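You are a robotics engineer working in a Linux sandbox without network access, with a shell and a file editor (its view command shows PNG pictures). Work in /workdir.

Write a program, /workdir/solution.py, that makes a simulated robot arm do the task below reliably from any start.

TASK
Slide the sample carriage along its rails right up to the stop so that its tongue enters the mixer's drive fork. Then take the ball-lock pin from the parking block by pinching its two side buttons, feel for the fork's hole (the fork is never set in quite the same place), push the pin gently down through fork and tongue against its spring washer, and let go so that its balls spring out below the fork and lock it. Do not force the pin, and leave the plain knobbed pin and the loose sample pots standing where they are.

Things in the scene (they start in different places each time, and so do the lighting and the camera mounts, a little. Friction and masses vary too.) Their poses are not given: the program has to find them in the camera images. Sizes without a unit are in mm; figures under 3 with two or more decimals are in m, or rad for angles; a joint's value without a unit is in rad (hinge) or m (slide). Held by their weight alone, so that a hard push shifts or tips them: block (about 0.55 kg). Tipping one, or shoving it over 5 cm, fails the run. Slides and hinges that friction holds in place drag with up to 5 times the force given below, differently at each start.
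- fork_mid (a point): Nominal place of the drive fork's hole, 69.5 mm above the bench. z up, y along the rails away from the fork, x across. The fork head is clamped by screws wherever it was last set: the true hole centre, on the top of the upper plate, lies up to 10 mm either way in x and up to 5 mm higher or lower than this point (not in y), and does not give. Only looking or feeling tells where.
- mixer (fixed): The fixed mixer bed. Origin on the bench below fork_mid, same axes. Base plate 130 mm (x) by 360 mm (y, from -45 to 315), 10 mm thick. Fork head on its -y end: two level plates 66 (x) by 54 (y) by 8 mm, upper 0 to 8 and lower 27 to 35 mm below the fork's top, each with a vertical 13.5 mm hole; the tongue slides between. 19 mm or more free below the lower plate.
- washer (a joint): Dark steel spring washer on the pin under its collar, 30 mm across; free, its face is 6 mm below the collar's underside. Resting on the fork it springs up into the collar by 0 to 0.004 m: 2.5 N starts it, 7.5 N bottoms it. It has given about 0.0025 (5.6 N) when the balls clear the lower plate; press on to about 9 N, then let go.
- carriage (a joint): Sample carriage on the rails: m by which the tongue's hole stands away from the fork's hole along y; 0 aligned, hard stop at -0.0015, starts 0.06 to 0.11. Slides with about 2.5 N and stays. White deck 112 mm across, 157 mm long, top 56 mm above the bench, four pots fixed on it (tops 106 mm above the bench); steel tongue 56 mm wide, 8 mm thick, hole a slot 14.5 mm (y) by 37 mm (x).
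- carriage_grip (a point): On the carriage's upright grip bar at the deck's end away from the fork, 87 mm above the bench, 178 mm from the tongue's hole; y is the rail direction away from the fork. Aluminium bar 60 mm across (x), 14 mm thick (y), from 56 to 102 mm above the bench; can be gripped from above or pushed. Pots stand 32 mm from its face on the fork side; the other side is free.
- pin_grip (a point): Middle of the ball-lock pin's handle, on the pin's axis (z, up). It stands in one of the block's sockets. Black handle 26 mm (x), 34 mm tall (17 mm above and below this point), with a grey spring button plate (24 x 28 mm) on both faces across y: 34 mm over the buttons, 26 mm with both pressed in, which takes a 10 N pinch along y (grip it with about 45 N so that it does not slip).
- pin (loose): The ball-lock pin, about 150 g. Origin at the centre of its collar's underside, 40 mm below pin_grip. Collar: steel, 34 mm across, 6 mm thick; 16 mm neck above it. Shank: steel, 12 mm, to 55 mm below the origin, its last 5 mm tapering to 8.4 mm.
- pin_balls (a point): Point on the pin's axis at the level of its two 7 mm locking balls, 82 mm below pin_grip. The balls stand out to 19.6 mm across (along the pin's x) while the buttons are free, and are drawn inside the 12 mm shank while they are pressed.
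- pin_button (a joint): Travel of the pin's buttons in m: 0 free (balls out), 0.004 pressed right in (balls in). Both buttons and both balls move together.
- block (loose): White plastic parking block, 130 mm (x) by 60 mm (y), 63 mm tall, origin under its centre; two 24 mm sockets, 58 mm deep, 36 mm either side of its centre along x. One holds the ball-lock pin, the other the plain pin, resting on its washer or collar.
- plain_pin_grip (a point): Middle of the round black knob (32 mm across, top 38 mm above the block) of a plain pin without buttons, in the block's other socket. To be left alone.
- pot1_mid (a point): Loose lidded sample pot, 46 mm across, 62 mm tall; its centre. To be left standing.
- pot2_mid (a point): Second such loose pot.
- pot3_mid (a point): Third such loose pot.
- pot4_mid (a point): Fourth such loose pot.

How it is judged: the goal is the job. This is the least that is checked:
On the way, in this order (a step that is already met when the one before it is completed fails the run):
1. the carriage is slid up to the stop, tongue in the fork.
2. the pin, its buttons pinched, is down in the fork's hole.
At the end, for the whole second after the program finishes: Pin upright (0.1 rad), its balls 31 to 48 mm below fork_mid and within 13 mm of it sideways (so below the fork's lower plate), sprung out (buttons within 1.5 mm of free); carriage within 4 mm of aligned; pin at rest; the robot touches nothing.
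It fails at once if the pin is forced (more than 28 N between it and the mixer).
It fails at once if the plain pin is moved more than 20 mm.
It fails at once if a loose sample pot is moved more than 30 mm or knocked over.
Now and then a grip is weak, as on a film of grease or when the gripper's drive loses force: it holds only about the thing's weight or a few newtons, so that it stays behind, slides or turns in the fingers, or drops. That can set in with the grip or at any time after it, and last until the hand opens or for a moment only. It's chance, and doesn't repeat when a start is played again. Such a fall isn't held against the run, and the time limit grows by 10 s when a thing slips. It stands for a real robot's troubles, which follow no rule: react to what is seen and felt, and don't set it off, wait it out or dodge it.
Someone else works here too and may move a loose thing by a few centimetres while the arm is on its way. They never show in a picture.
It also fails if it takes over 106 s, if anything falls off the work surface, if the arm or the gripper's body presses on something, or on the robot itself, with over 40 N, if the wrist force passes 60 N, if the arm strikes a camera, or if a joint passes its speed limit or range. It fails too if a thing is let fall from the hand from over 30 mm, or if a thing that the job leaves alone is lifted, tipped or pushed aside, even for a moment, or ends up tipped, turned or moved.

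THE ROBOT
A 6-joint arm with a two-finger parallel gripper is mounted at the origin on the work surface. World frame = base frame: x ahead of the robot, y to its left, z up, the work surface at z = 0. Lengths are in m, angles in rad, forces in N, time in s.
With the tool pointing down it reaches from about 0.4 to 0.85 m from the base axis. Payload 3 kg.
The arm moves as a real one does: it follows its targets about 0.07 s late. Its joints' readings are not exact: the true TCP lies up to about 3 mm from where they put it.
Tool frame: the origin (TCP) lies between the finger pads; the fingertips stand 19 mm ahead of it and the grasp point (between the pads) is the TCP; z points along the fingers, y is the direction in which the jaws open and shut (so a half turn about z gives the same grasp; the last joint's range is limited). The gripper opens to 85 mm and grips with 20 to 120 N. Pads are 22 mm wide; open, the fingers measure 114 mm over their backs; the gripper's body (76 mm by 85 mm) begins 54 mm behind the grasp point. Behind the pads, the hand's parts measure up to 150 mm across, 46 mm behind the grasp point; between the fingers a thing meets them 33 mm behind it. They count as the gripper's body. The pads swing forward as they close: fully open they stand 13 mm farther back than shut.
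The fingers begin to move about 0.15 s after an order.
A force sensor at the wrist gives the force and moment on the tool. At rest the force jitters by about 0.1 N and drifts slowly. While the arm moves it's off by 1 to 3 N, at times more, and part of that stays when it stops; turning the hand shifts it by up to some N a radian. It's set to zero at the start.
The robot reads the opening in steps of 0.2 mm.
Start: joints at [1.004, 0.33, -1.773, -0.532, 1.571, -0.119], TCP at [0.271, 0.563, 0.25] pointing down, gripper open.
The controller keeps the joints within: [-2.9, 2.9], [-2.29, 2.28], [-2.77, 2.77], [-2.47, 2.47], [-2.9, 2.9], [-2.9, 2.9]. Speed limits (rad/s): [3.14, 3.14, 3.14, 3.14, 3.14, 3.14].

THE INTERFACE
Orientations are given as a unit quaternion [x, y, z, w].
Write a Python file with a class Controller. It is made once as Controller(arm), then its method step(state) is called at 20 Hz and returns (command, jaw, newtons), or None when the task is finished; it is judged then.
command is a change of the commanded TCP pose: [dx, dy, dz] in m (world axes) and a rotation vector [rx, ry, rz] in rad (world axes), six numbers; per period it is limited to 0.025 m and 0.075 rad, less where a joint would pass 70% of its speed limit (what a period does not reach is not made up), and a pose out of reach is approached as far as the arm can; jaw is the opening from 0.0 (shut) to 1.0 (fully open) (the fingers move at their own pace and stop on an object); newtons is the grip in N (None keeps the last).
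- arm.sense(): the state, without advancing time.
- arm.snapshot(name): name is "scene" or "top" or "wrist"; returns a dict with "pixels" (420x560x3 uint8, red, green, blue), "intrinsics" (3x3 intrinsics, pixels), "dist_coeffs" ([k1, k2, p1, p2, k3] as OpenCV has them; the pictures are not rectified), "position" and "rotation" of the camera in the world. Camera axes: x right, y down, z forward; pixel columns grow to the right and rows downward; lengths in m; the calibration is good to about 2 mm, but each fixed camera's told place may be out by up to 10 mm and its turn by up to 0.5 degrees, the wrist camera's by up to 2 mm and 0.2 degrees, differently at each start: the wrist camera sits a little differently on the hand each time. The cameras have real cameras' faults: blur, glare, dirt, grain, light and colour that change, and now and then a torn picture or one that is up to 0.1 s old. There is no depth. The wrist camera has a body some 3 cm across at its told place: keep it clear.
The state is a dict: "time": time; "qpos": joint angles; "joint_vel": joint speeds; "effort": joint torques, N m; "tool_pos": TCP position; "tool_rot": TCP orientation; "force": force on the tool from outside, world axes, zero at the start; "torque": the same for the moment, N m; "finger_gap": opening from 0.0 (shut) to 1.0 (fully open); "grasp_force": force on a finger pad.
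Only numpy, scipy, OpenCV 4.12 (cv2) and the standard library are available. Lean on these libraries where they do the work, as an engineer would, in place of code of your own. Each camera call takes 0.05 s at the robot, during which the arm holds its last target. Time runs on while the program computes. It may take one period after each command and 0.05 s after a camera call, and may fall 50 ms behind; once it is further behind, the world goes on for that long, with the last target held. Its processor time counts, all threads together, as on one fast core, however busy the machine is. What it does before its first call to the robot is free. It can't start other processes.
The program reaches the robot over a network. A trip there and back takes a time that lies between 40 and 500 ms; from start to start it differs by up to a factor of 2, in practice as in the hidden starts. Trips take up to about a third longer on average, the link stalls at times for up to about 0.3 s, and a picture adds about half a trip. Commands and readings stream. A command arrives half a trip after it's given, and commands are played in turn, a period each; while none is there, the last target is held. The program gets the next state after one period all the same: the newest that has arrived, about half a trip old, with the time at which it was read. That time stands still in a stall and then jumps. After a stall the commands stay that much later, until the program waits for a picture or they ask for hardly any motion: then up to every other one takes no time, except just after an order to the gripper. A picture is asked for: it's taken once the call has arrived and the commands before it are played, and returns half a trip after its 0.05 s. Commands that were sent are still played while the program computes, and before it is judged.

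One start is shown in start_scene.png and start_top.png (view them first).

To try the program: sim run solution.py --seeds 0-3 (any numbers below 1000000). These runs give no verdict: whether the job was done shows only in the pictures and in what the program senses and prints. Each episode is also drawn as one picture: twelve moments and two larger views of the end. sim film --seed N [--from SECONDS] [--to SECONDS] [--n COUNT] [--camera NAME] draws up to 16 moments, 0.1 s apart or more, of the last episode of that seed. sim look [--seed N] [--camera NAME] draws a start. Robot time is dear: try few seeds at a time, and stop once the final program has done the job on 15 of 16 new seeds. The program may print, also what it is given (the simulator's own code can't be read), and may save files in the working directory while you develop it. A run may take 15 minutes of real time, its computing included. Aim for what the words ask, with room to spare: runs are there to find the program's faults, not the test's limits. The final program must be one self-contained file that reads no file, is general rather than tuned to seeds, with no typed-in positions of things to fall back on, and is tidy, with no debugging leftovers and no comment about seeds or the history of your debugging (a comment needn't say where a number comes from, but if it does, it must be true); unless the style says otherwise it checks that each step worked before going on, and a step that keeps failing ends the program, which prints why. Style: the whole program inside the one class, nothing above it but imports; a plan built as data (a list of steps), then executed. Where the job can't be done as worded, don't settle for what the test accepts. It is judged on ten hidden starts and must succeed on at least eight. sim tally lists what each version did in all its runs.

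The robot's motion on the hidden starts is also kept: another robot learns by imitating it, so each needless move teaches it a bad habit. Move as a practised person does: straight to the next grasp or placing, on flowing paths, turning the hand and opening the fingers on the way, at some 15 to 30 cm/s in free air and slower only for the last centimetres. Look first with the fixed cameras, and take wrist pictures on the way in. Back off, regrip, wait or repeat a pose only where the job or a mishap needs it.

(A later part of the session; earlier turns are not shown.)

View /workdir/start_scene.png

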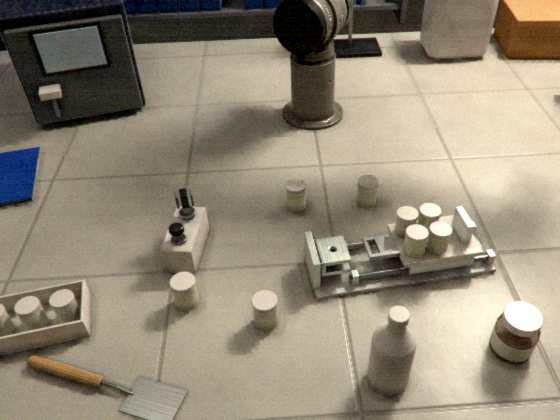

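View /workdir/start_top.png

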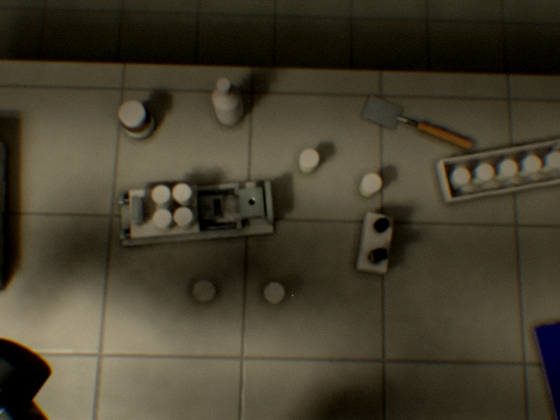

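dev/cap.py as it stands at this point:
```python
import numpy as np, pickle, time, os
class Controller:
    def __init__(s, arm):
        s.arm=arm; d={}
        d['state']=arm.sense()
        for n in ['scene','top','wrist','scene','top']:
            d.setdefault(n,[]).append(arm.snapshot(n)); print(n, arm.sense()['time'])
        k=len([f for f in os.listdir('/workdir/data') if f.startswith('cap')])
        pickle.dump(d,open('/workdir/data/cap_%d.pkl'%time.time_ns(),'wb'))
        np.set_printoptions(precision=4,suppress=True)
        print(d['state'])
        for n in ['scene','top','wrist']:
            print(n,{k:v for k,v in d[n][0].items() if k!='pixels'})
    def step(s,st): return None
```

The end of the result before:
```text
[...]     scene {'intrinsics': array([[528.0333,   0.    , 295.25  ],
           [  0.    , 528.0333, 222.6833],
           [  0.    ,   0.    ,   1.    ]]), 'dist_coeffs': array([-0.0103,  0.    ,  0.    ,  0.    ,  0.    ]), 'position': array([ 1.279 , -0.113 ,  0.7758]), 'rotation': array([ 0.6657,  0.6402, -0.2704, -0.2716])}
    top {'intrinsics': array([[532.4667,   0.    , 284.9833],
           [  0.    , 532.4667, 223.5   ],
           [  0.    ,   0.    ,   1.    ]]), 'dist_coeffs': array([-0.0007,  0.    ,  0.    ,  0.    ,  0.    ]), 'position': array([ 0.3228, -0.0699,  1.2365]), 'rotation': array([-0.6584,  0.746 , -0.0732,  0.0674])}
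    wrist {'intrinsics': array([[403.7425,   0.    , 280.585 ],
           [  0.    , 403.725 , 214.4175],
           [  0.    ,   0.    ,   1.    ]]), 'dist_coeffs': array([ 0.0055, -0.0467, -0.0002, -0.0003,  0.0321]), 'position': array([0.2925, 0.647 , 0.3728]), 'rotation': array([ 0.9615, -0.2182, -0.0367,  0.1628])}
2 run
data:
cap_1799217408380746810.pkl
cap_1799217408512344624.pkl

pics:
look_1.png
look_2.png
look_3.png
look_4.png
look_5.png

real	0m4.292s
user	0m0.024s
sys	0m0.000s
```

```bash
cd /workdir; rm data/*; sim run dev/cap.py --seeds 0-15 | grep -c ran; cat > dev/util.py <<'E'
import numpy as np, cv2, pickle, glob
from scipy.spatial.transform import Rotation as R
np.set_printoptions(precision=4,suppress=True,linewidth=150)
def caps(): return [pickle.load(open(f,'rb')) for f in sorted(glob.glob('/workdir/data/cap_*'))]
def proj(c,P):
    P=np.asarray(P,float).reshape(-1,3)
    Q=R.from_quat(c['rotation']).inv().apply(P-c['position'])
    return cv2.projectPoints(Q,np.zeros(3),np.zeros(3),c['intrinsics'],c['dist_coeffs'])[0].reshape(-1,2)
def ortho(c,z,x0,x1,y0,y1,res):
    # rows: x increasing downward, cols: y increasing to the right
    X,Y=np.meshgrid(np.arange(x0,x1,res),np.arange(y0,y1,res),indexing='ij')
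    uv=proj(c,np.stack([X,Y,X*0+z],-1)).reshape(*X.shape,2).astype(np.float32)
    return cv2.remap(c['pixels'],uv[...,0],uv[...,1],cv2.INTER_CUBIC)
def norm(im):
    im=im.astype(float); return np.clip(255*(im/np.percentile(im,99.5))**.8,0,255).astype(np.uint8)
def grid(ims,n):
    ims=list(ims)
    while len(ims)%n: ims.append(ims[0]*0)
    return np.vstack([np.hstack(ims[i:i+n]) for i in range(0,len(ims),n)])
def save(f,im): cv2.imwrite('/workdir/'+f,im[...,::-1] if im.ndim==3 else im)
E
cd dev; python3 -c "
from util import *
C=caps()
s=C[0]['state'];w=C[0]['wrist'][0]
Rt=R.from_quat(s['tool_rot']);print(Rt.as_matrix(),Rt.inv().apply(w['position']-s['tool_pos']),(Rt.inv()*R.from_quat(w['rotation'])).as_matrix())
save('m.png',grid([norm(ortho(c['top'][0],.06,.35,.8,-.42,.3,.0015)) for c in C],4))
save('m2.png',grid([norm(c['scene'][0]['pixels'][130:360,110:540]) for c in C],4))
"
```

View /workdir/m.png

View /workdir/m2.png

```text
16
[[ 0.433   0.9014 -0.0006]
 [ 0.9014 -0.433  -0.001 ]
 [-0.0012 -0.0001 -1.    ]] [ 0.0849 -0.0165 -0.1232] [[ 0.0017 -0.9447 -0.3279]
 [ 1.      0.0014  0.0011]
 [-0.0006 -0.3279  0.9447]]
```

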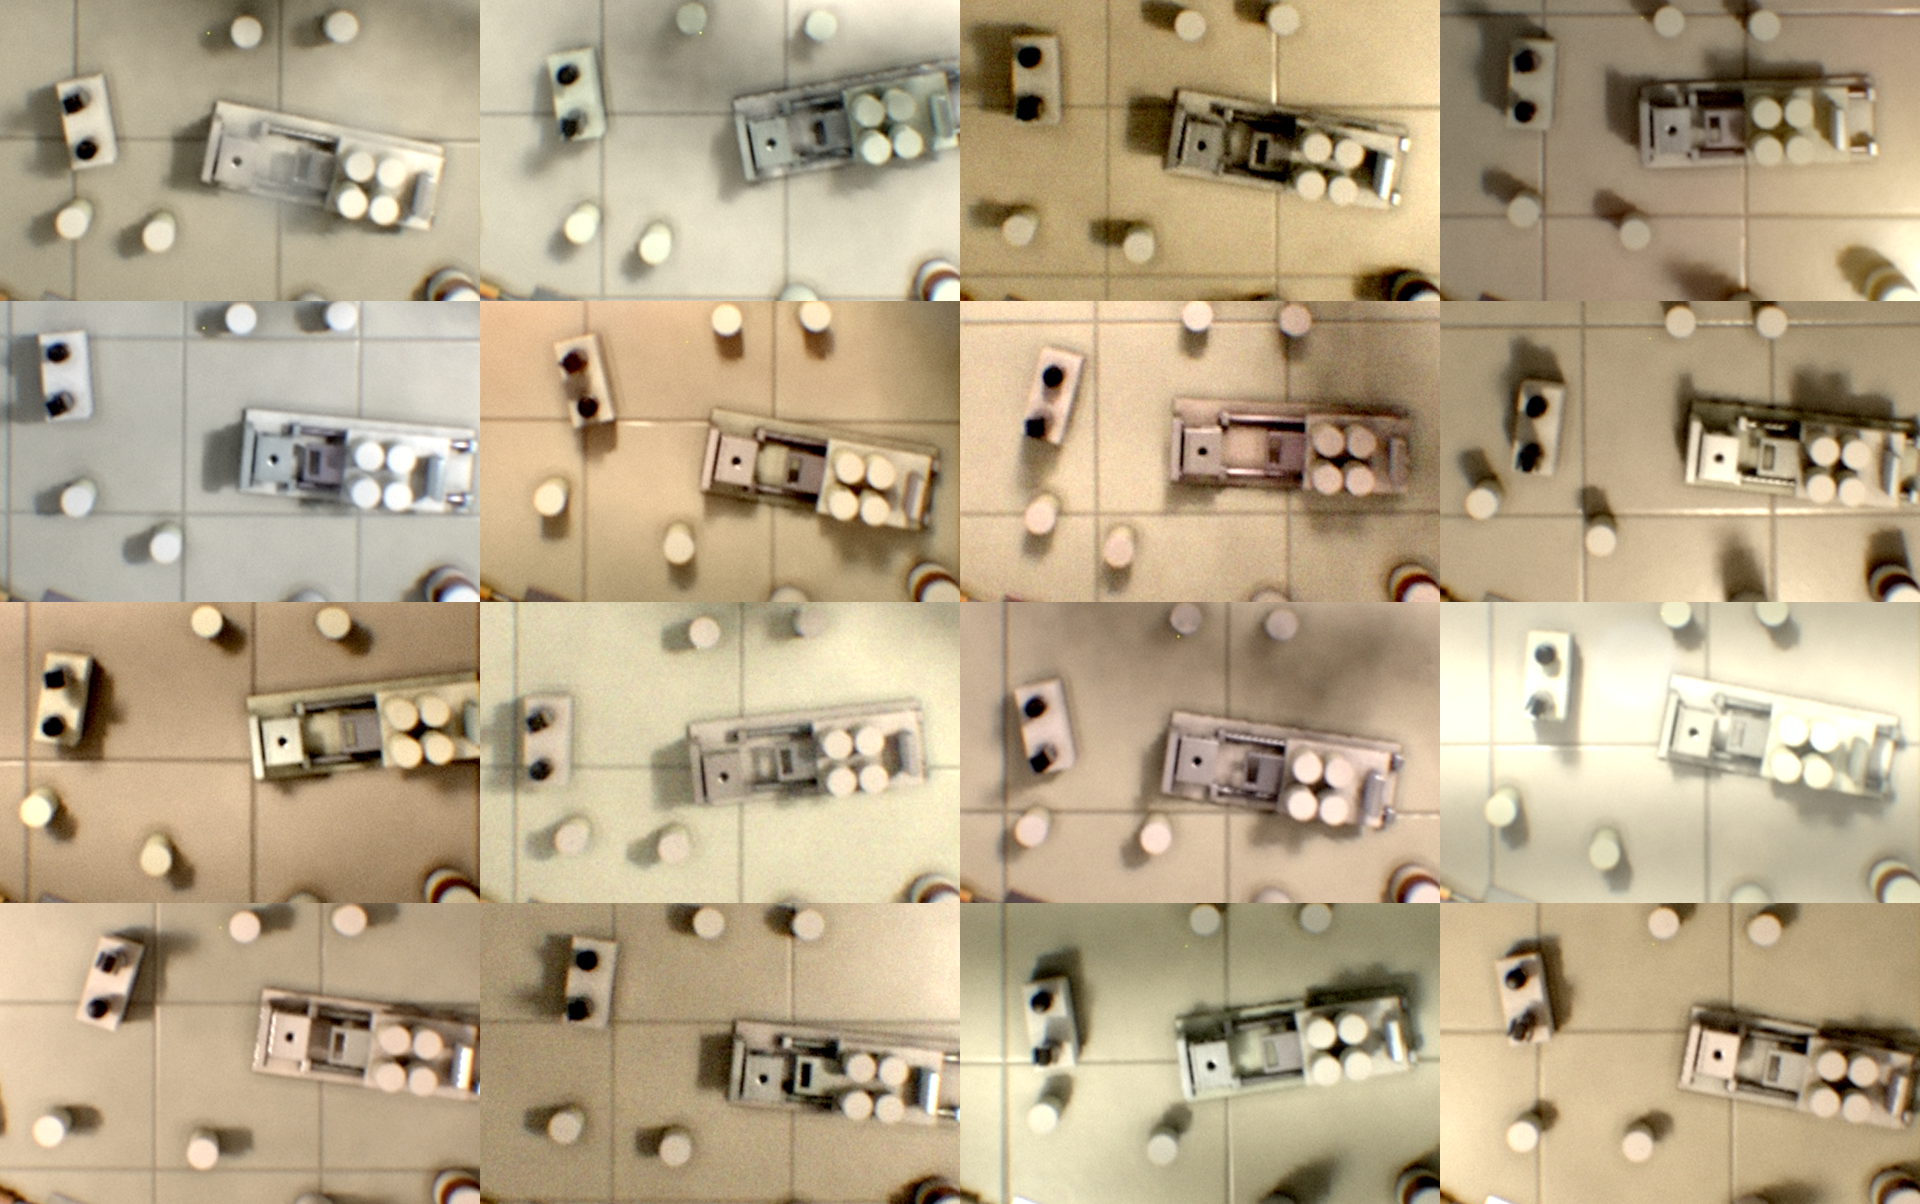

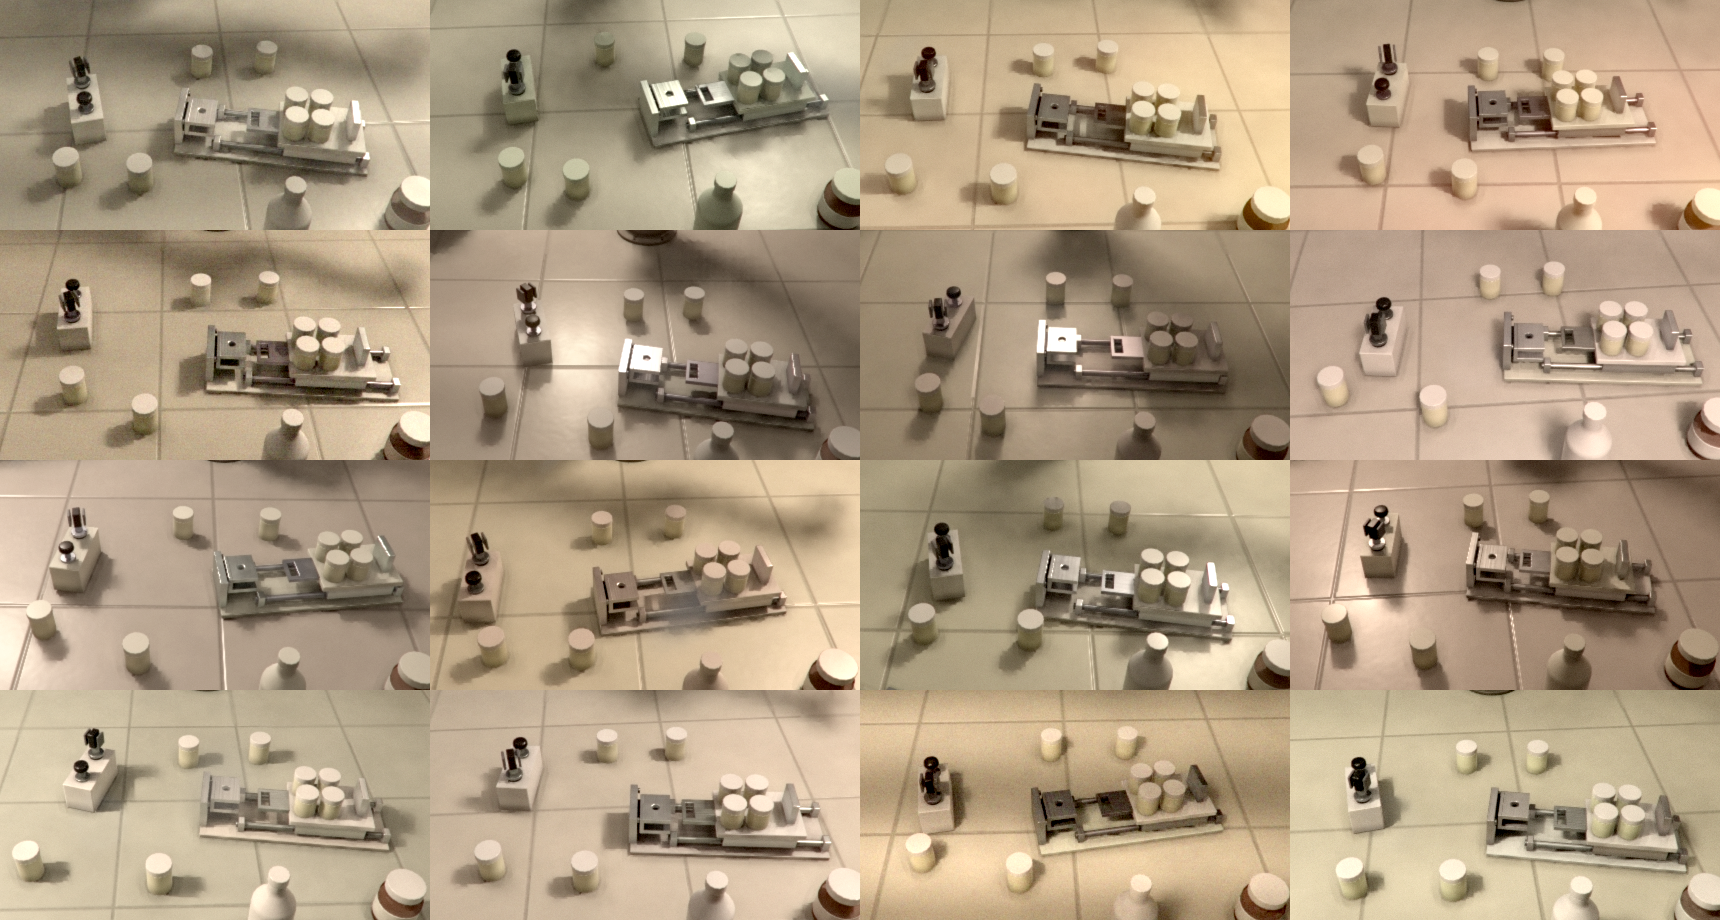

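```bash
cd /workdir; cat > dev/scan.py <<'E'
import numpy as np, pickle, time
from scipy.spatial.transform import Rotation as R
def down(yaw): return R.from_euler('z',yaw)*R.from_euler('x',np.pi)
class Controller:
    def __init__(s, arm):
        s.arm=arm; s.st=arm.sense(); s.p=s.st['tool_pos'].copy(); s.r=R.from_quat(s.st['tool_rot'])
        s.jaw=1.; s.log=[]; s.pics=[]; s.g=s.run()
    def go(s,p,yaw,v=.25):
        p0=s.p.copy(); r0=s.r; p=np.array(p); rv=(down(yaw)*r0.inv()).as_rotvec()
        n=int(max(np.linalg.norm(p-p0)/v,np.linalg.norm(rv)/.8,.3)*1.5/.05)
        for i in range(1,n+1):
            t=i/n; u=3*t*t-2*t**3
            yield from s.to(p0+u*(p-p0),R.from_rotvec(rv*u)*r0)
    def to(s,p,r):
        c=np.r_[p-s.p,(r*s.r.inv()).as_rotvec()]; s.p=p.copy(); s.r=r
        yield c
    def wait(s,n):
        for i in range(n): yield np.zeros(6)
    def pic(s):
        yield from s.wait(4)
        c=s.arm.snapshot('wrist'); c['cmd']=s.p.copy(); c['st']=s.arm.sense(); s.pics.append(c)
    def run(s):
        yaw=-0.19; ey=np.array([-np.sin(yaw),np.cos(yaw),0]); ex=np.array([np.cos(yaw),np.sin(yaw),0]); H=np.array([.589,-.0645,0]); Z=np.array([0,0,1.])
        s.jaw=0
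        for d,z in [(.33,.25),(.30,.19),(.22,.25),(.22,.17),(.1,.17)]:
            yield from s.go(H+ey*d+Z*z,yaw); yield from s.pic()
        s.jaw=1
        for d,z,y in [(.05,.15,0),(0,.13,0),(0,.19,0),(0,.15,1.5),(0,.15,-1.5)]:
            yield from s.go(H+ey*d+Z*z,yaw+y); yield from s.pic()
        for p,y in [((.493,-.25,.22),0),((.493,-.297,.2),0),((.493,-.297,.16),0.4),((.493,-.297,.16),1.5),((.53,-.297,.16),-1.2)]:
            yield from s.go(p,y); yield from s.pic()
        s.jaw=0
        yield from s.go(H+ey*.32+Z*.17,yaw); yield from s.go(H+ey*.32+Z*.1,yaw); yield from s.pic()
        yield from s.wait(10)
        f0=s.st['force'].copy()
        while (s.st['force']-f0)@ey<22 and (s.p-H)@ey>.16:
            v=.03 if (s.p-H)@ey>.212 else .005
            yield from s.to(s.p-ey*v*.05,s.r)
        yield from s.wait(10); yield from s.pic()
        yield from s.go(s.p+ey*.01,yaw); yield from s.go(s.p+Z*.09,yaw)
        s.jaw=1
        for d,z in [(.1,.19),(0.03,.19)]:
            yield from s.go(H+ey*d+Z*z,yaw); yield from s.pic()
    def step(s,st):
        s.st=st; c=next(s.g,None); s.log.append((st,s.p.copy(),s.jaw))
        if c is None:
            pickle.dump((s.log,s.pics),open('/workdir/data/scan.pkl','wb')); return None
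        return c,s.jaw,45
E
sim run dev/scan.py --seeds 0; cd dev; python3 -c "
from util import *
log,pics=pickle.load(open('../data/scan.pkl','rb'))
save('m.png',grid([p['pixels'] for p in pics[:9]],3))
save('m2.png',grid([p['pixels'] for p in pics[9:]],3))
for p in pics: print(p['st']['time'],(p['st']['tool_pos']-p['cmd'])*1000,p['st']['force'],p['st']['finger_gap'])
"
```

View /workdir/m.png

View /workdir/m2.png

```text
seed 0: ran (51.65 s)
  peaks (forces smoothed over 0.04 s; joint_speed as a share of its limit): {'wrist_N': 36.84, 'joint_speed': 0.31}
seed 0 drawn, picture: /workdir/pics/film_19_0.png
1 run
3.3417 [0.2028 0.0702 0.562 ] [ 2.5703 -2.6512 -0.2063] 0.0
4.2167 [0.6003 0.3314 1.1997] [ 2.6337 -2.6983  0.1988] 0.0
5.2333 [ 0.461  -0.1906 -0.1742] [ 2.4544 -2.9666  0.0975] 0.0
6.175 [-0.0191 -0.2493  1.7429] [ 2.2443 -2.659   0.2847] 0.0
7.3417 [-0.0142 -0.0881  0.037 ] [ 2.7449 -2.796  -0.0991] 0.0
8.25 [ 0.1357 -0.2681  0.9257] [ 2.4864 -2.8047  0.2991] 0.995456674473068
9.125 [-0.0029 -0.3121  0.3689] [ 2.3433 -2.6192  0.119 ] 1.0004215456674472
10.0083 [-0.8529 -0.1084 -1.7738] [ 2.0364 -2.4289 -0.5198] 1.0004215456674472
13.2583 [ 0.3216 -0.3895  1.1531] [-0.5905  0.1683 -0.0395] 1.0004215456674472
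19.3833 [0.1111 0.4199 0.5615] [-0.2234 -5.7533 -0.0226] 1.0004215456674472
23.0833 [-0.1404  0.169   0.2174] [ 2.1416 -2.1535  0.1223] 1.0004215456674472
23.9667 [-0.2413 -0.1837  0.8951] [ 2.4064 -1.993  -0.1201] 1.0004215456674472
25.2417 [ 1.1449 -1.2857  2.1945] [ 2.0535 -1.7195  0.1926] 1.0004215456674472
27.8167 [ 0.1246 -0.1603  0.7465] [-1.1681  0.1313 -0.0035] 1.0004215456674472
33.45 [0.1132 0.2394 0.539 ] [ 1.2318 -5.0942  0.1126] 1.0004215456674472
37.725 [1.3616 0.6024 1.7528] [ 2.4839 -2.8882  0.325 ] 0.0
47.45 [-0.193   4.9051  0.5439] [ 22.1534  24.566  -15.191 ] -0.0
49.4 [0.113  0.7909 0.5468] [ 2.4045 -2.7147  0.1511] 1.0004215456674472
50.25 [ 0.0285 -0.4161  0.6006] [ 2.6456 -2.5661 -0.0117] 1.0004215456674472
```

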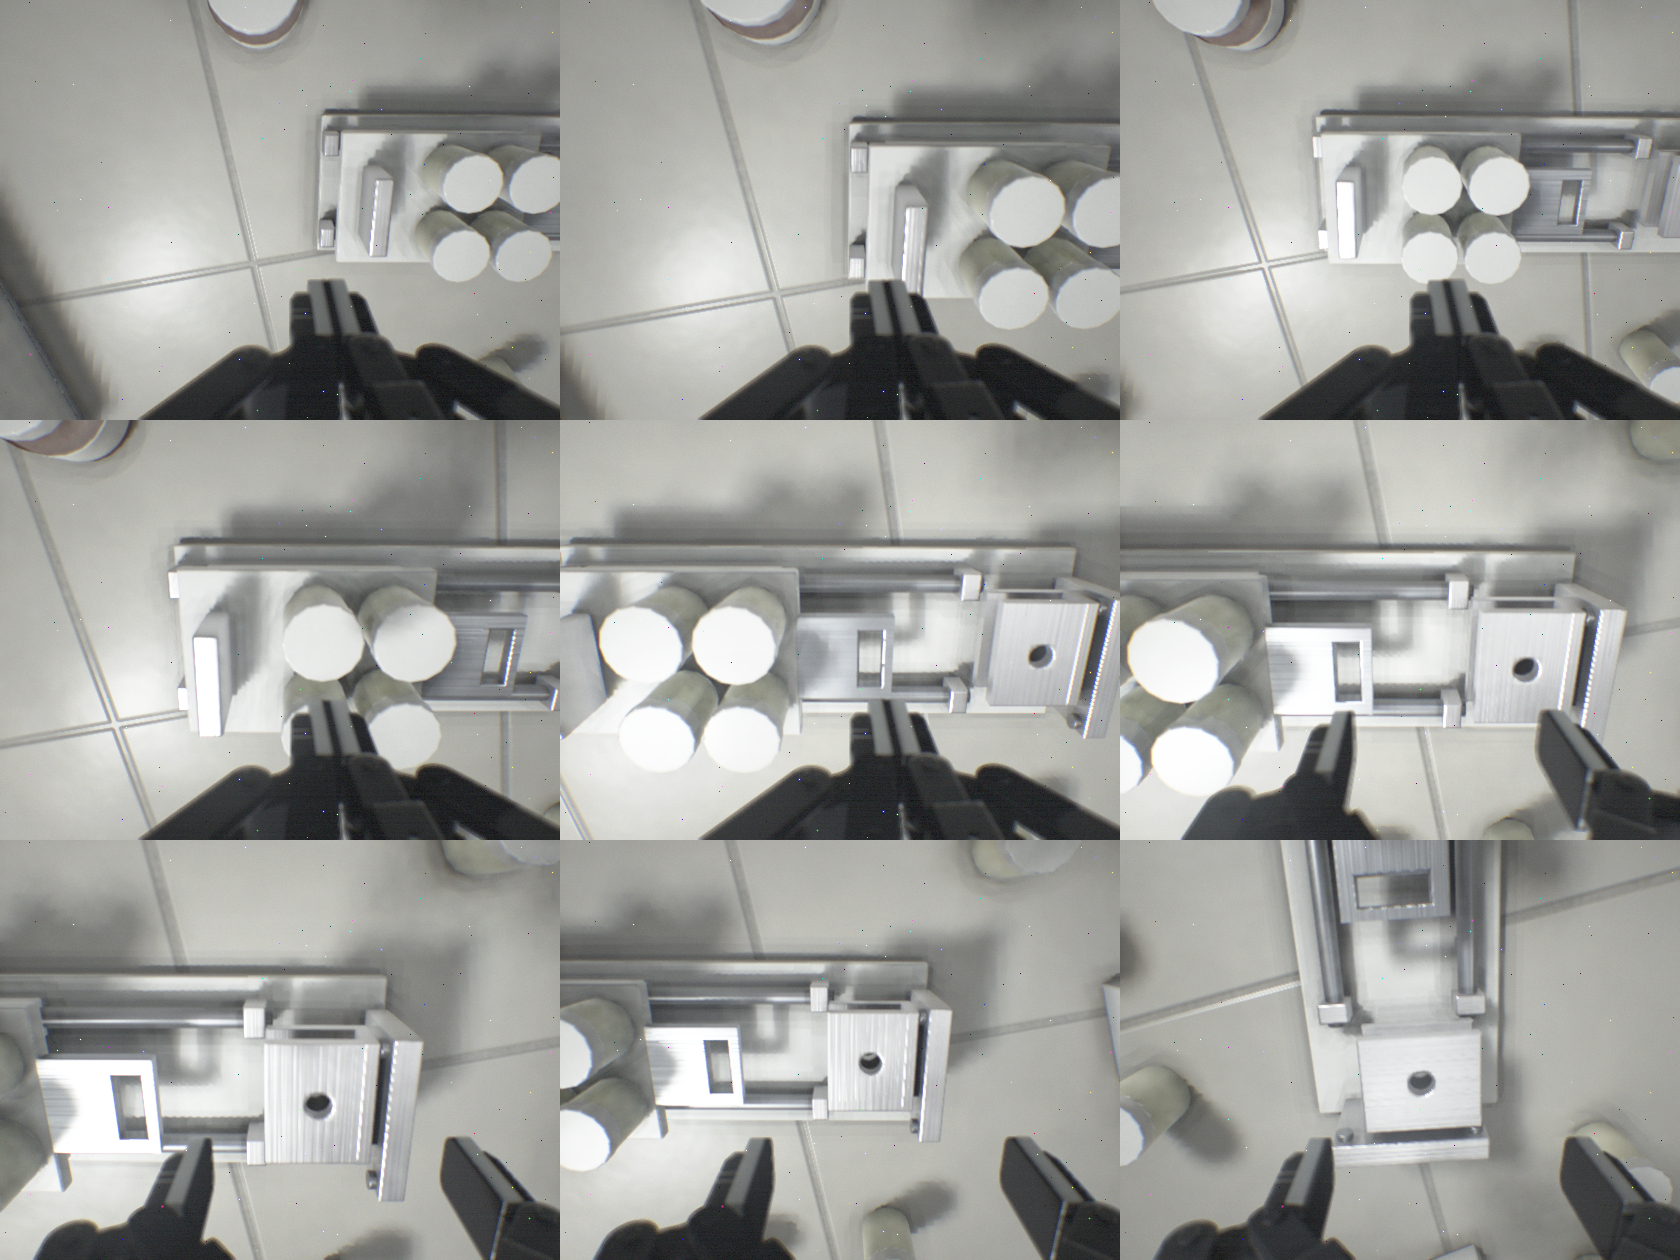

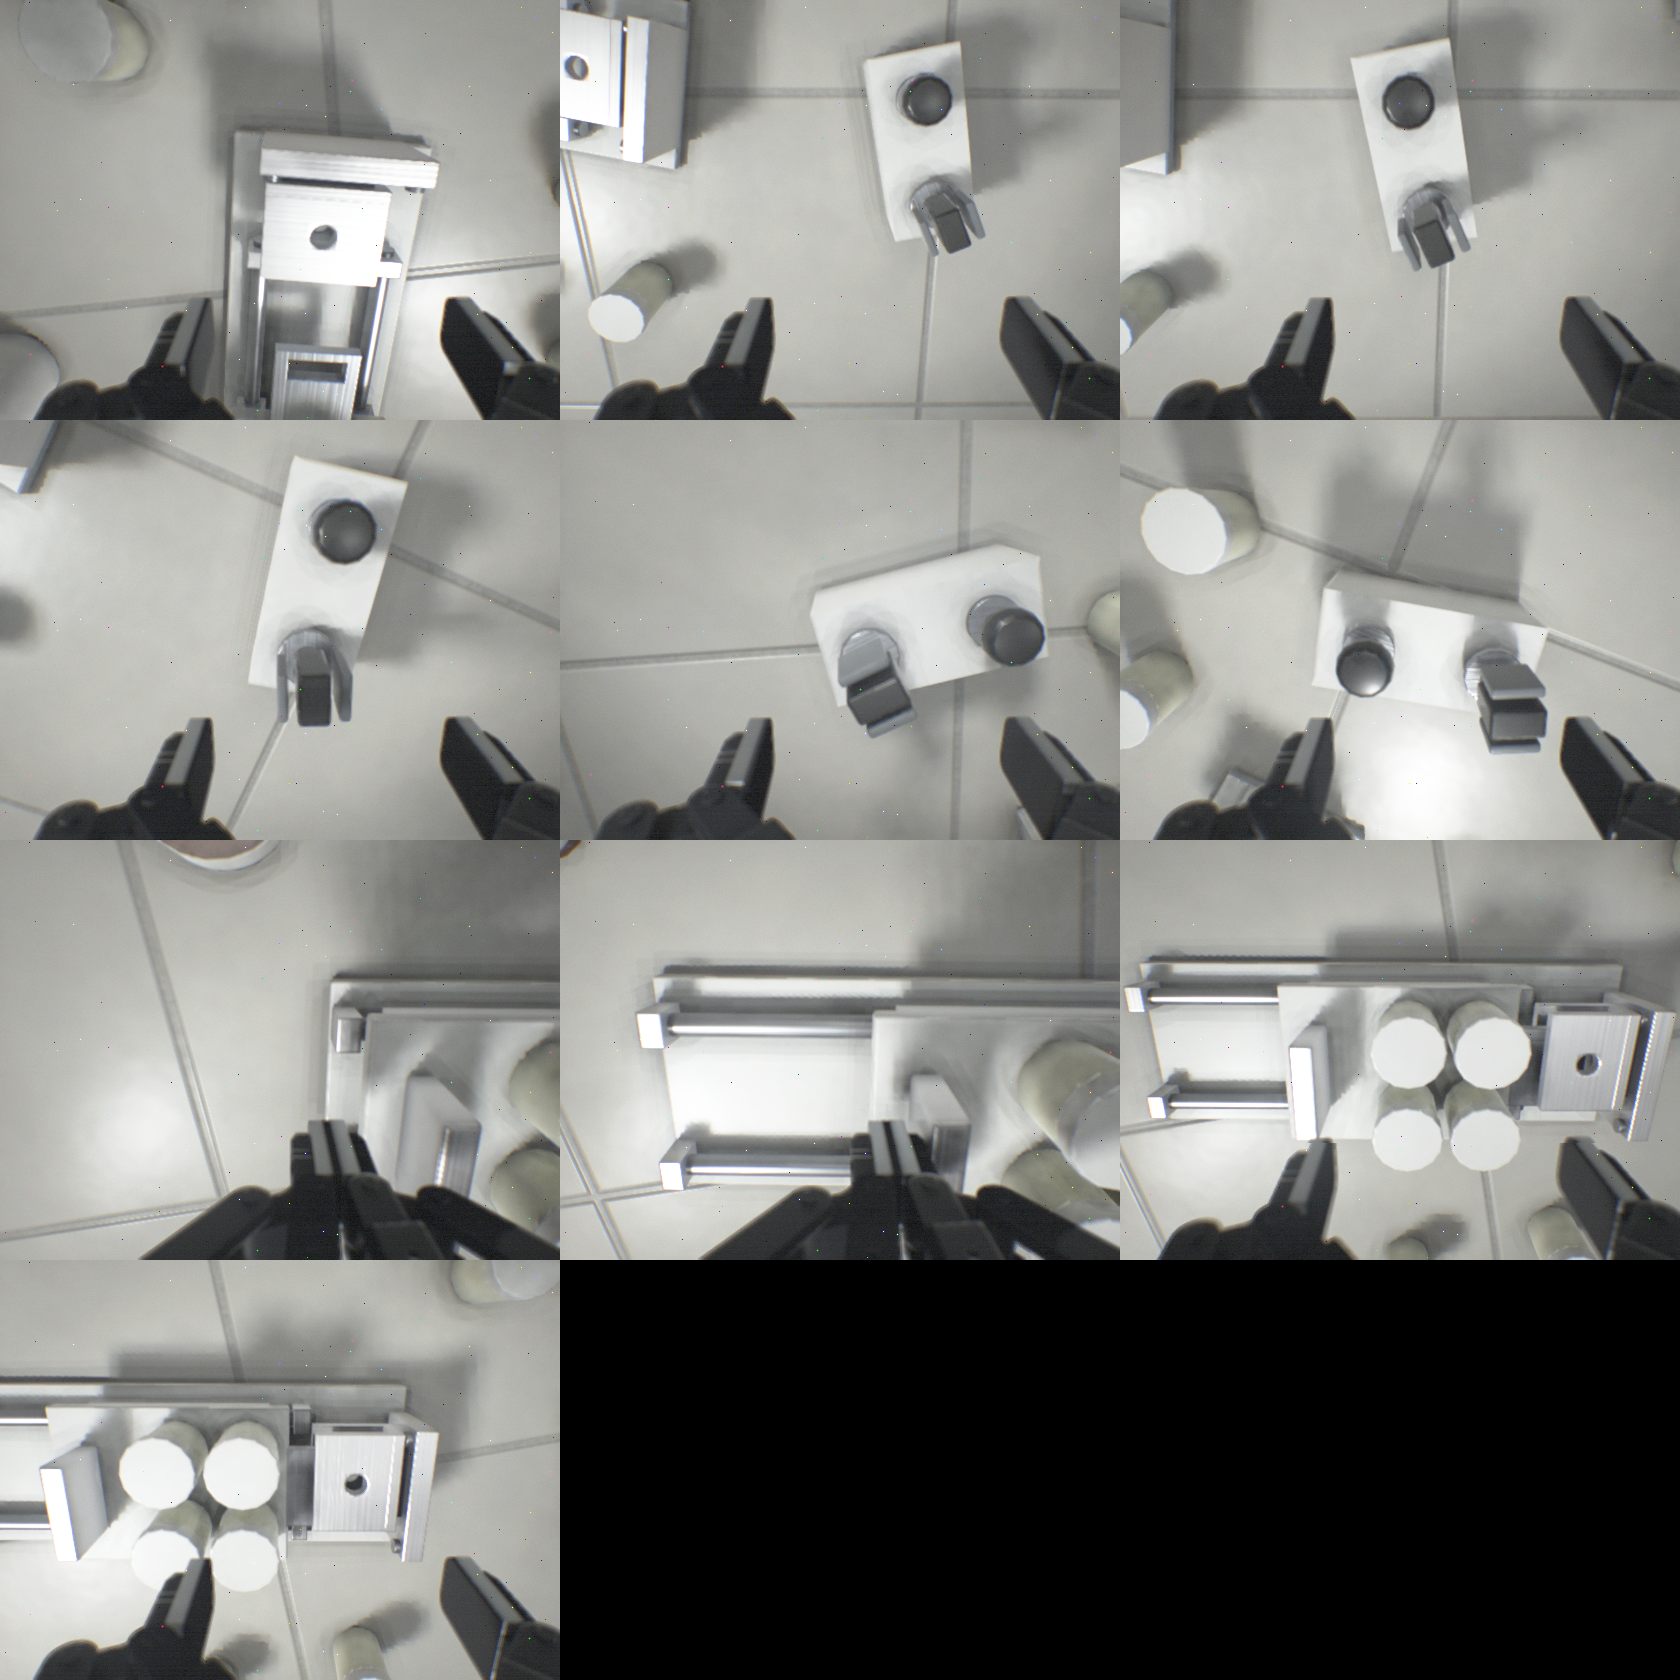

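```bash
cd /workdir/dev; python3 -c "
from util import *
np.set_printoptions(precision=2)
log,pics=pickle.load(open('../data/scan.pkl','rb'))
yaw=-0.19; M=R.from_euler('z',yaw).inv(); H=np.array([.589,-.0645,0])
for i,(st,p,j) in enumerate(log):
    t=st['time']
    if (37.9<t<44 and i%4==0) or (44<t<48.2 and i%2==0) or t<1.0: print('%.3f'%t,M.apply(p-H)*1e3,M.apply(st['tool_pos']-H)*1e3,M.apply(st['force']),M.apply(st['torque']),'%.3f %.1f'%(st['finger_gap'],st['grasp_force']))
"
python3 -c "
from util import *
log,pics=pickle.load(open('../data/scan.pkl','rb'))
print([ (round(s['time'],2),round(s['finger_gap']*85,1),j) for s,p,j in log[:30]])
"
```

View /workdir/pics/film_19_0.png

```text
0.000 [-430.92  556.04  249.73] [-431.3   556.24  249.73] [0. 0. 0.] [ 0. -0.  0.] 1.000 0.0
0.000 [-429.8   555.45  249.73] [-431.3   556.24  249.73] [0. 0. 0.] [ 0. -0.  0.] 1.000 0.0
0.025 [-427.96  554.49  249.73] [-431.3   556.24  249.73] [ 0.05 -0.04  0.05] [-0.   -0.    0.01] 1.000 0.0
0.083 [-425.43  553.16  249.73] [-431.3   556.24  249.73] [-0.03 -0.14  0.06] [-0.   -0.01  0.  ] 1.000 0.0
0.125 [-422.24  551.49  249.74] [-431.3   556.24  249.73] [ 0.06 -0.04  0.05] [ 0.01 -0.01 -0.  ] 1.000 0.0
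0.167 [-418.41  549.48  249.74] [-431.3   556.24  249.73] [0.08 0.03 0.03] [-0.   -0.    0.01] 1.000 0.0
0.217 [-413.97  547.15  249.74] [-431.3   556.24  249.73] [-0.05  0.05  0.  ] [-0. -0. -0.] 1.000 0.0
0.267 [-408.95  544.51  249.74] [-430.9   556.13  249.73] [-0.63  0.09 -0.31] [0.02 0.04 0.01] 0.961 0.0
0.325 [-403.37  541.59  249.75] [-428.39  555.48  250.3 ] [-0.55  0.2   0.23] [-0.01  0.03 -0.  ] 0.871 0.0
0.383 [-397.26  538.38  249.75] [-424.65  553.88  250.99] [-1.51  0.38  1.38] [0.03 0.02 0.  ] 0.777 0.0
0.433 [-390.64  534.91  249.76] [-421.14  551.68  250.66] [ 0.21 -0.56  0.66] [-0.   -0.02 -0.  ] 0.693 0.0
0.467 [-383.55  531.19  249.76] [-418.88  550.2   250.38] [-0.2   0.21 -0.03] [ 0.01  0.02 -0.  ] 0.633 0.0
0.508 [-376.01  527.24  249.76] [-415.39  548.23  250.25] [-1.01  0.65 -0.3 ] [ 0.01  0.03 -0.  ] 0.559 0.0
0.583 [-368.04  523.06  249.77] [-407.48  544.19  250.42] [-2.19 -0.08 -0.88] [ 0.01  0.02 -0.01] 0.422 0.0
0.633 [-359.68  518.67  249.77] [-401.51  541.03  250.41] [-0.94  1.18 -0.81] [0.02 0.01 0.01] 0.330 0.0
0.675 [-350.94  514.09  249.78] [-396.15  538.2   250.39] [-1.85  0.32  0.53] [ 0.01  0.01 -0.01] 0.253 0.0
0.717 [-341.86  509.32  249.79] [-390.48  535.2   250.39] [-0.88 -1.09 -0.1 ] [ 0.01 -0.    0.  ] 0.174 0.0
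0.775 [-332.46  504.39  249.79] [-382.02  530.75  250.39] [-1.55  0.1   1.24] [ 0.    0.01 -0.  ] 0.070 0.0
0.817 [-322.77  499.31  249.8 ] [-375.63  527.39  250.39] [-1.76 -0.47  0.73] [ 0.01  0.   -0.  ] 0.007 0.0
0.867 [-312.81  494.09  249.8 ] [-367.6   523.17  250.4 ] [ 0.1  -0.82 -0.91] [ 0.   -0.01 -0.  ] 0.000 0.0
0.917 [-302.62  488.74  249.81] [-359.2   518.76  250.4 ] [ 0.13 -0.83 -1.86] [-0.   -0.02 -0.  ] 0.000 0.0
0.975 [-292.21  483.28  249.82] [-348.98  513.38  250.41] [-1.14 -1.06 -0.7 ] [ 0.   -0.02 -0.01] 0.000 0.0
38.050 [  0. 320. 100.] [  0.22 320.36 100.69] [ 2.74 -2.2   0.01] [-0.07 -0.1  -0.03] 0.000 0.0
38.233 [  0.  318.5 100. ] [  0.08 320.3  100.54] [ 2.93 -2.3   0.15] [-0.07 -0.1  -0.03] 0.000 0.0
38.433 [  0.  312.5 100. ] [  0.03 320.27 100.48] [ 3.09 -2.28  0.23] [-0.07 -0.1  -0.03] 0.000 0.0
38.650 [  0.  306.5 100. ] [ -3.11 318.56  97.01] [ 2.16 -1.08 -0.35] [ 0.   -0.06 -0.04] 0.000 0.0
38.850 [  0.  300.5 100. ] [ -1.84 311.04  97.95] [ 2.98 -2.25  0.21] [-0.07 -0.1  -0.03] 0.000 0.0
39.025 [  0.  294.5 100. ] [ -0.58 304.51  99.59] [ 3.35 -2.03 -0.39] [-0.09 -0.1  -0.03] 0.000 0.0
39.250 [  0.  288.5 100. ] [ -0.04 297.19 100.32] [ 2.26 -1.8  -0.16] [-0.07 -0.09 -0.04] 0.000 0.0
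39.442 [  0.  282.5 100. ] [ -0.14 292.   100.45] [ 7.15  5.41 -4.33] [ 1.34 -0.95  0.01] -0.000 3.8
39.650 [  0.  276.5 100. ] [ -0.19 285.81 100.44] [ 7.38  6.04 -4.56] [ 1.35 -0.84  0.01] -0.000 3.8
39.850 [  0.  270.5 100. ] [ -0.23 279.85 100.42] [ 6.57  5.28 -4.25] [ 1.35 -0.74  0.01] -0.000 3.8
40.050 [  0.  264.5 100. ] [ -0.27 273.88 100.41] [ 5.38  6.24 -4.23] [ 1.34 -0.63 -0.  ] -0.000 3.8
40.242 [  0.  258.5 100. ] [ -0.31 268.16 100.4 ] [ 4.98  5.27 -3.39] [ 1.32 -0.53 -0.01] -0.000 3.8
40.450 [  0.  252.5 100. ] [ -0.35 261.95 100.38] [ 4.93  5.68 -3.76] [ 1.34 -0.4  -0.02] -0.000 3.8
40.633 [  0.  246.5 100. ] [ -0.39 256.48 100.37] [ 4.02  5.3  -2.88] [ 1.33 -0.31 -0.03] -0.000 3.8
40.850 [  0.  240.5 100. ] [ -0.43 250.01 100.35] [ 2.98  5.47 -2.67] [ 1.33 -0.17 -0.04] -0.000 3.8
41.050 [  0.  234.5 100. ] [ -0.47 244.05 100.34] [ 2.54  5.07 -2.64] [ 1.31 -0.06 -0.05] -0.000 3.8
41.250 [  0.  228.5 100. ] [ -0.51 238.08 100.33] [ 2.09  5.27 -2.51] [ 1.31  0.06 -0.05] -0.000 3.8
41.450 [  0.  222.5 100. ] [ -0.55 232.11 100.31] [ 1.96  5.22 -2.51] [ 1.32  0.19 -0.06] -0.000 3.8
41.642 [  0.  216.5 100. ] [ -0.58 226.39 100.3 ] [ 0.32  5.33 -1.36] [ 1.31  0.31 -0.07] -0.000 3.8
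41.825 [  0.   211.75 100.  ] [ -0.61 220.91 100.29] [-0.76  5.04 -1.32] [ 1.31  0.44 -0.09] -0.000 3.8
42.050 [  0.   210.75 100.  ] [ -0.65 214.22 100.27] [-0.66  5.16 -0.74] [ 1.24  0.63 -0.1 ] -0.000 3.7
42.250 [  0.   209.75 100.  ] [ -0.66 212.3  100.27] [-0.77  5.41 -0.36] [ 1.26  0.65 -0.1 ] -0.000 3.7
42.450 [  0.   208.75 100.  ] [ -0.67 211.32 100.27] [-1.34  5.21 -0.55] [ 1.26  0.65 -0.1 ] -0.000 3.7
42.650 [  0.   207.75 100.  ] [ -0.68 210.33 100.26] [-1.2   5.12 -0.24] [ 1.27  0.68 -0.11] -0.000 3.7
42.850 [  0.   206.75 100.  ] [ -0.68 209.33 100.26] [-1.37  5.68 -0.22] [ 1.28  0.69 -0.11] -0.000 3.7
43.050 [  0.   205.75 100.  ] [ -0.69 208.34 100.26] [-1.55  5.76 -0.17] [ 1.27  0.72 -0.1 ] -0.000 3.7
43.250 [  0.   204.75 100.  ] [ -0.7  207.34 100.26] [-1.81  5.41 -0.03] [ 1.27  0.74 -0.11] -0.000 3.7
43.450 [  0.   203.75 100.  ] [ -0.7  206.35 100.25] [-1.98  5.67 -0.17] [ 1.26  0.76 -0.11] -0.000 3.7
43.633 [  0.   202.75 100.  ] [ -0.71 205.44 100.25] [-1.99  5.36  0.04] [ 1.27  0.78 -0.11] -0.000 3.7
43.850 [  0.   201.75 100.  ] [ -0.71 204.36 100.25] [-2.32  5.46  0.12] [ 1.26  0.82 -0.11] -0.000 3.7
44.033 [  0.   200.75 100.  ] [ -0.72 203.44 100.25] [-2.22  5.13  0.38] [ 1.26  0.82 -0.11] -0.000 3.7
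44.142 [  0.   200.25 100.  ] [ -0.72 203.13 100.25] [-2.35  5.65  0.26] [ 1.26  0.84 -0.12] -0.000 3.8
44.242 [  0.   199.75 100.  ] [ -0.72 202.7  100.25] [-2.09  5.41  0.23] [ 1.26  0.84 -0.12] -0.000 3.7
44.342 [  0.   199.25 100.  ] [ -0.73 202.2  100.25] [-2.91  5.37 -0.07] [ 1.25  0.86 -0.12] -0.000 3.7
44.442 [  0.   198.75 100.  ] [ -0.73 201.7  100.24] [-2.92  6.    0.11] [ 1.26  0.87 -0.12] -0.000 3.7
44.533 [  0.   198.25 100.  ] [ -0.73 201.25 100.24] [-2.46  5.66  0.37] [ 1.25  0.88 -0.11] -0.000 3.7
44.650 [  0.   197.75 100.  ] [ -0.74 200.66 100.24] [-2.49  5.02  0.43] [ 1.25  0.89 -0.12] -0.000 3.7
44.742 [  0.   197.25 100.  ] [ -0.74 200.21 100.24] [-2.95  5.32  0.03] [ 1.26  0.91 -0.12] -0.000 3.7
44.842 [  0.   196.75 100.  ] [ -0.74 199.71 100.24] [-3.02  5.61  0.21] [ 1.25  0.91 -0.13] -0.000 3.7
44.950 [  0.   196.25 100.  ] [ -0.75 199.17 100.24] [-2.68  5.59  0.13] [ 1.26  0.93 -0.12] -0.000 3.7
45.042 [  0.   195.75 100.  ] [ -0.75 198.71 100.24] [-2.68  5.4   0.63] [ 1.25  0.94 -0.12] -0.000 3.7
45.133 [  0.   195.25 100.  ] [ -0.75 198.26 100.24] [-3.16  5.04  0.72] [ 1.25  0.94 -0.13] -0.000 3.7
45.250 [  0.   194.75 100.  ] [ -0.75 197.68 100.24] [-3.09  5.46  0.56] [ 1.24  0.96 -0.13] -0.000 3.7
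45.350 [  0.   194.25 100.  ] [ -0.76 197.18 100.23] [-3.08  5.26  0.62] [ 1.25  0.98 -0.12] -0.000 3.7
45.442 [  0.   193.75 100.  ] [ -0.76 196.72 100.23] [-3.29  5.2   0.46] [ 1.25  0.98 -0.13] -0.000 3.7
45.533 [  0.   193.25 100.  ] [ -0.76 196.27 100.23] [-3.37  5.18  0.62] [ 1.25  0.98 -0.13] -0.000 3.8
45.558 [  0.   192.75 100.  ] [ -0.76 196.14 100.23] [-3.42  4.97  0.66] [ 1.25  1.   -0.13] -0.000 3.8
45.742 [  0.   192.25 100.  ] [ -0.77 195.23 100.23] [-3.57  5.5   0.74] [ 1.25  1.02 -0.13] -0.000 3.8
45.850 [  0.   191.75 100.  ] [ -0.77 194.8  100.23] [-3.22  5.39  0.87] [ 1.26  1.02 -0.13] -0.000 3.8
45.950 [  0.   191.25 100.  ] [ -0.77 194.32 100.23] [-3.49  5.39  0.7 ] [ 1.25  1.04 -0.13] -0.000 3.8
46.042 [  0.   190.75 100.  ] [ -0.82 194.1  100.26] [-1.81  9.9  -1.06] [ 2.06  0.76 -0.11] -0.000 6.0
46.150 [  0.   190.25 100.  ] [ -0.87 194.07 100.3 ] [ 0.96 12.15 -2.87] [ 2.47  0.23 -0.07] -0.000 7.0
46.250 [  0.   189.75 100.  ] [ -0.91 194.01 100.34] [ 3.59 14.84 -4.91] [ 2.98 -0.22 -0.03] -0.000 8.4
46.350 [  0.   189.25 100.  ] [ -0.95 193.96 100.38] [ 6.09 17.41 -7.15] [ 3.5  -0.7  -0.01] -0.000 9.7
46.450 [  0. 189. 100.] [ -0.99 193.91 100.42] [ 8.78 20.48 -9.12] [ 4.02 -1.17  0.03] -0.000 11.0
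46.542 [  0. 189. 100.] [ -1.03 193.87 100.46] [ 11.09  22.98 -10.97] [ 4.49 -1.61  0.06] -0.000 12.3
46.650 [  0. 189. 100.] [ -1.07 193.82 100.5 ] [ 14.17  25.87 -12.88] [ 5.06 -2.14  0.09] -0.000 13.8
46.742 [  0. 189. 100.] [ -1.11 193.79 100.54] [ 16.36  27.95 -14.93] [ 5.49 -2.55  0.11] -0.000 14.9
46.833 [  0. 189. 100.] [ -1.12 193.78 100.54] [ 16.94  28.34 -15.13] [ 5.53 -2.64  0.12] -0.000 15.0
46.950 [  0. 189. 100.] [ -1.12 193.78 100.54] [ 17.03  28.31 -15.28] [ 5.53 -2.64  0.12] -0.000 15.0
47.033 [  0. 189. 100.] [ -1.12 193.78 100.54] [ 17.05  28.42 -15.19] [ 5.52 -2.63  0.11] -0.000 15.0
47.150 [  0.   189.43 100.  ] [ -1.12 193.78 100.54] [ 17.05  28.29 -15.19] [ 5.53 -2.63  0.12] -0.000 15.0
47.567 [  0.   192.16 100.  ] [ -1.12 193.78 100.54] [ 16.99  28.44 -15.17] [ 5.53 -2.64  0.11] -0.000 15.0
47.667 [  0.   195.84 100.  ] [ -1.12 193.78 100.54] [ 17.08  28.27 -15.26] [ 5.53 -2.64  0.11] -0.000 15.0
47.767 [  0.   198.57 100.  ] [ -1.12 193.78 100.54] [ 17.01  28.35 -15.19] [ 5.53 -2.63  0.11] -0.000 15.0
47.858 [  0.   199.   102.52] [ -1.12 193.78 100.54] [ 17.17  28.43 -15.19] [ 5.53 -2.64  0.11] -0.000 15.0
47.942 [  0.   199.   119.44] [ -1.1  194.15 100.7 ] [ 5.24  6.89 -8.01] [ 1.57 -0.42 -0.03] -0.000 4.2
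48.058 [  0. 199. 145.] [ -0.06 194.28 101.71] [ 2.04 -0.12 -1.13] [ 0.24  0.1  -0.05] -0.000 0.8
48.158 [  0.   199.   170.56] [ -0.41 194.46 105.66] [ 3.66 -2.37 -2.53] [-0.07 -0.09 -0.03] -0.000 0.0
[(0.0, 85.0, 0), (0.0, 85.0, 0), (0.03, 85.0, 0), (0.08, 85.0, 0), (0.12, 85.0, 0), (0.17, 85.0, 0), (0.22, 85.0, 0), (0.27, 81.7, 0), (0.33, 74.1, 0), (0.38, 66.0, 0), (0.43, 58.9, 0), (0.47, 53.8, 0), (0.51, 47.5, 0), (0.58, 35.9, 0), (0.63, 28.1, 0), (0.68, 21.5, 0), (0.72, 14.8, 0), (0.78, 5.9, 0), (0.82, 0.6, 0), (0.87, 0.0, 0), (0.92, 0.0, 0), (0.97, 0.0, 0), (1.03, 0.0, 0), (1.07, 0.0, 0), (1.12, 0.0, 0), (1.18, 0.0, 0), (1.23, 0.0, 0), (1.28, 0.0, 0), (1.32, 0.0, 0), (1.37, 0.0, 0)]
```

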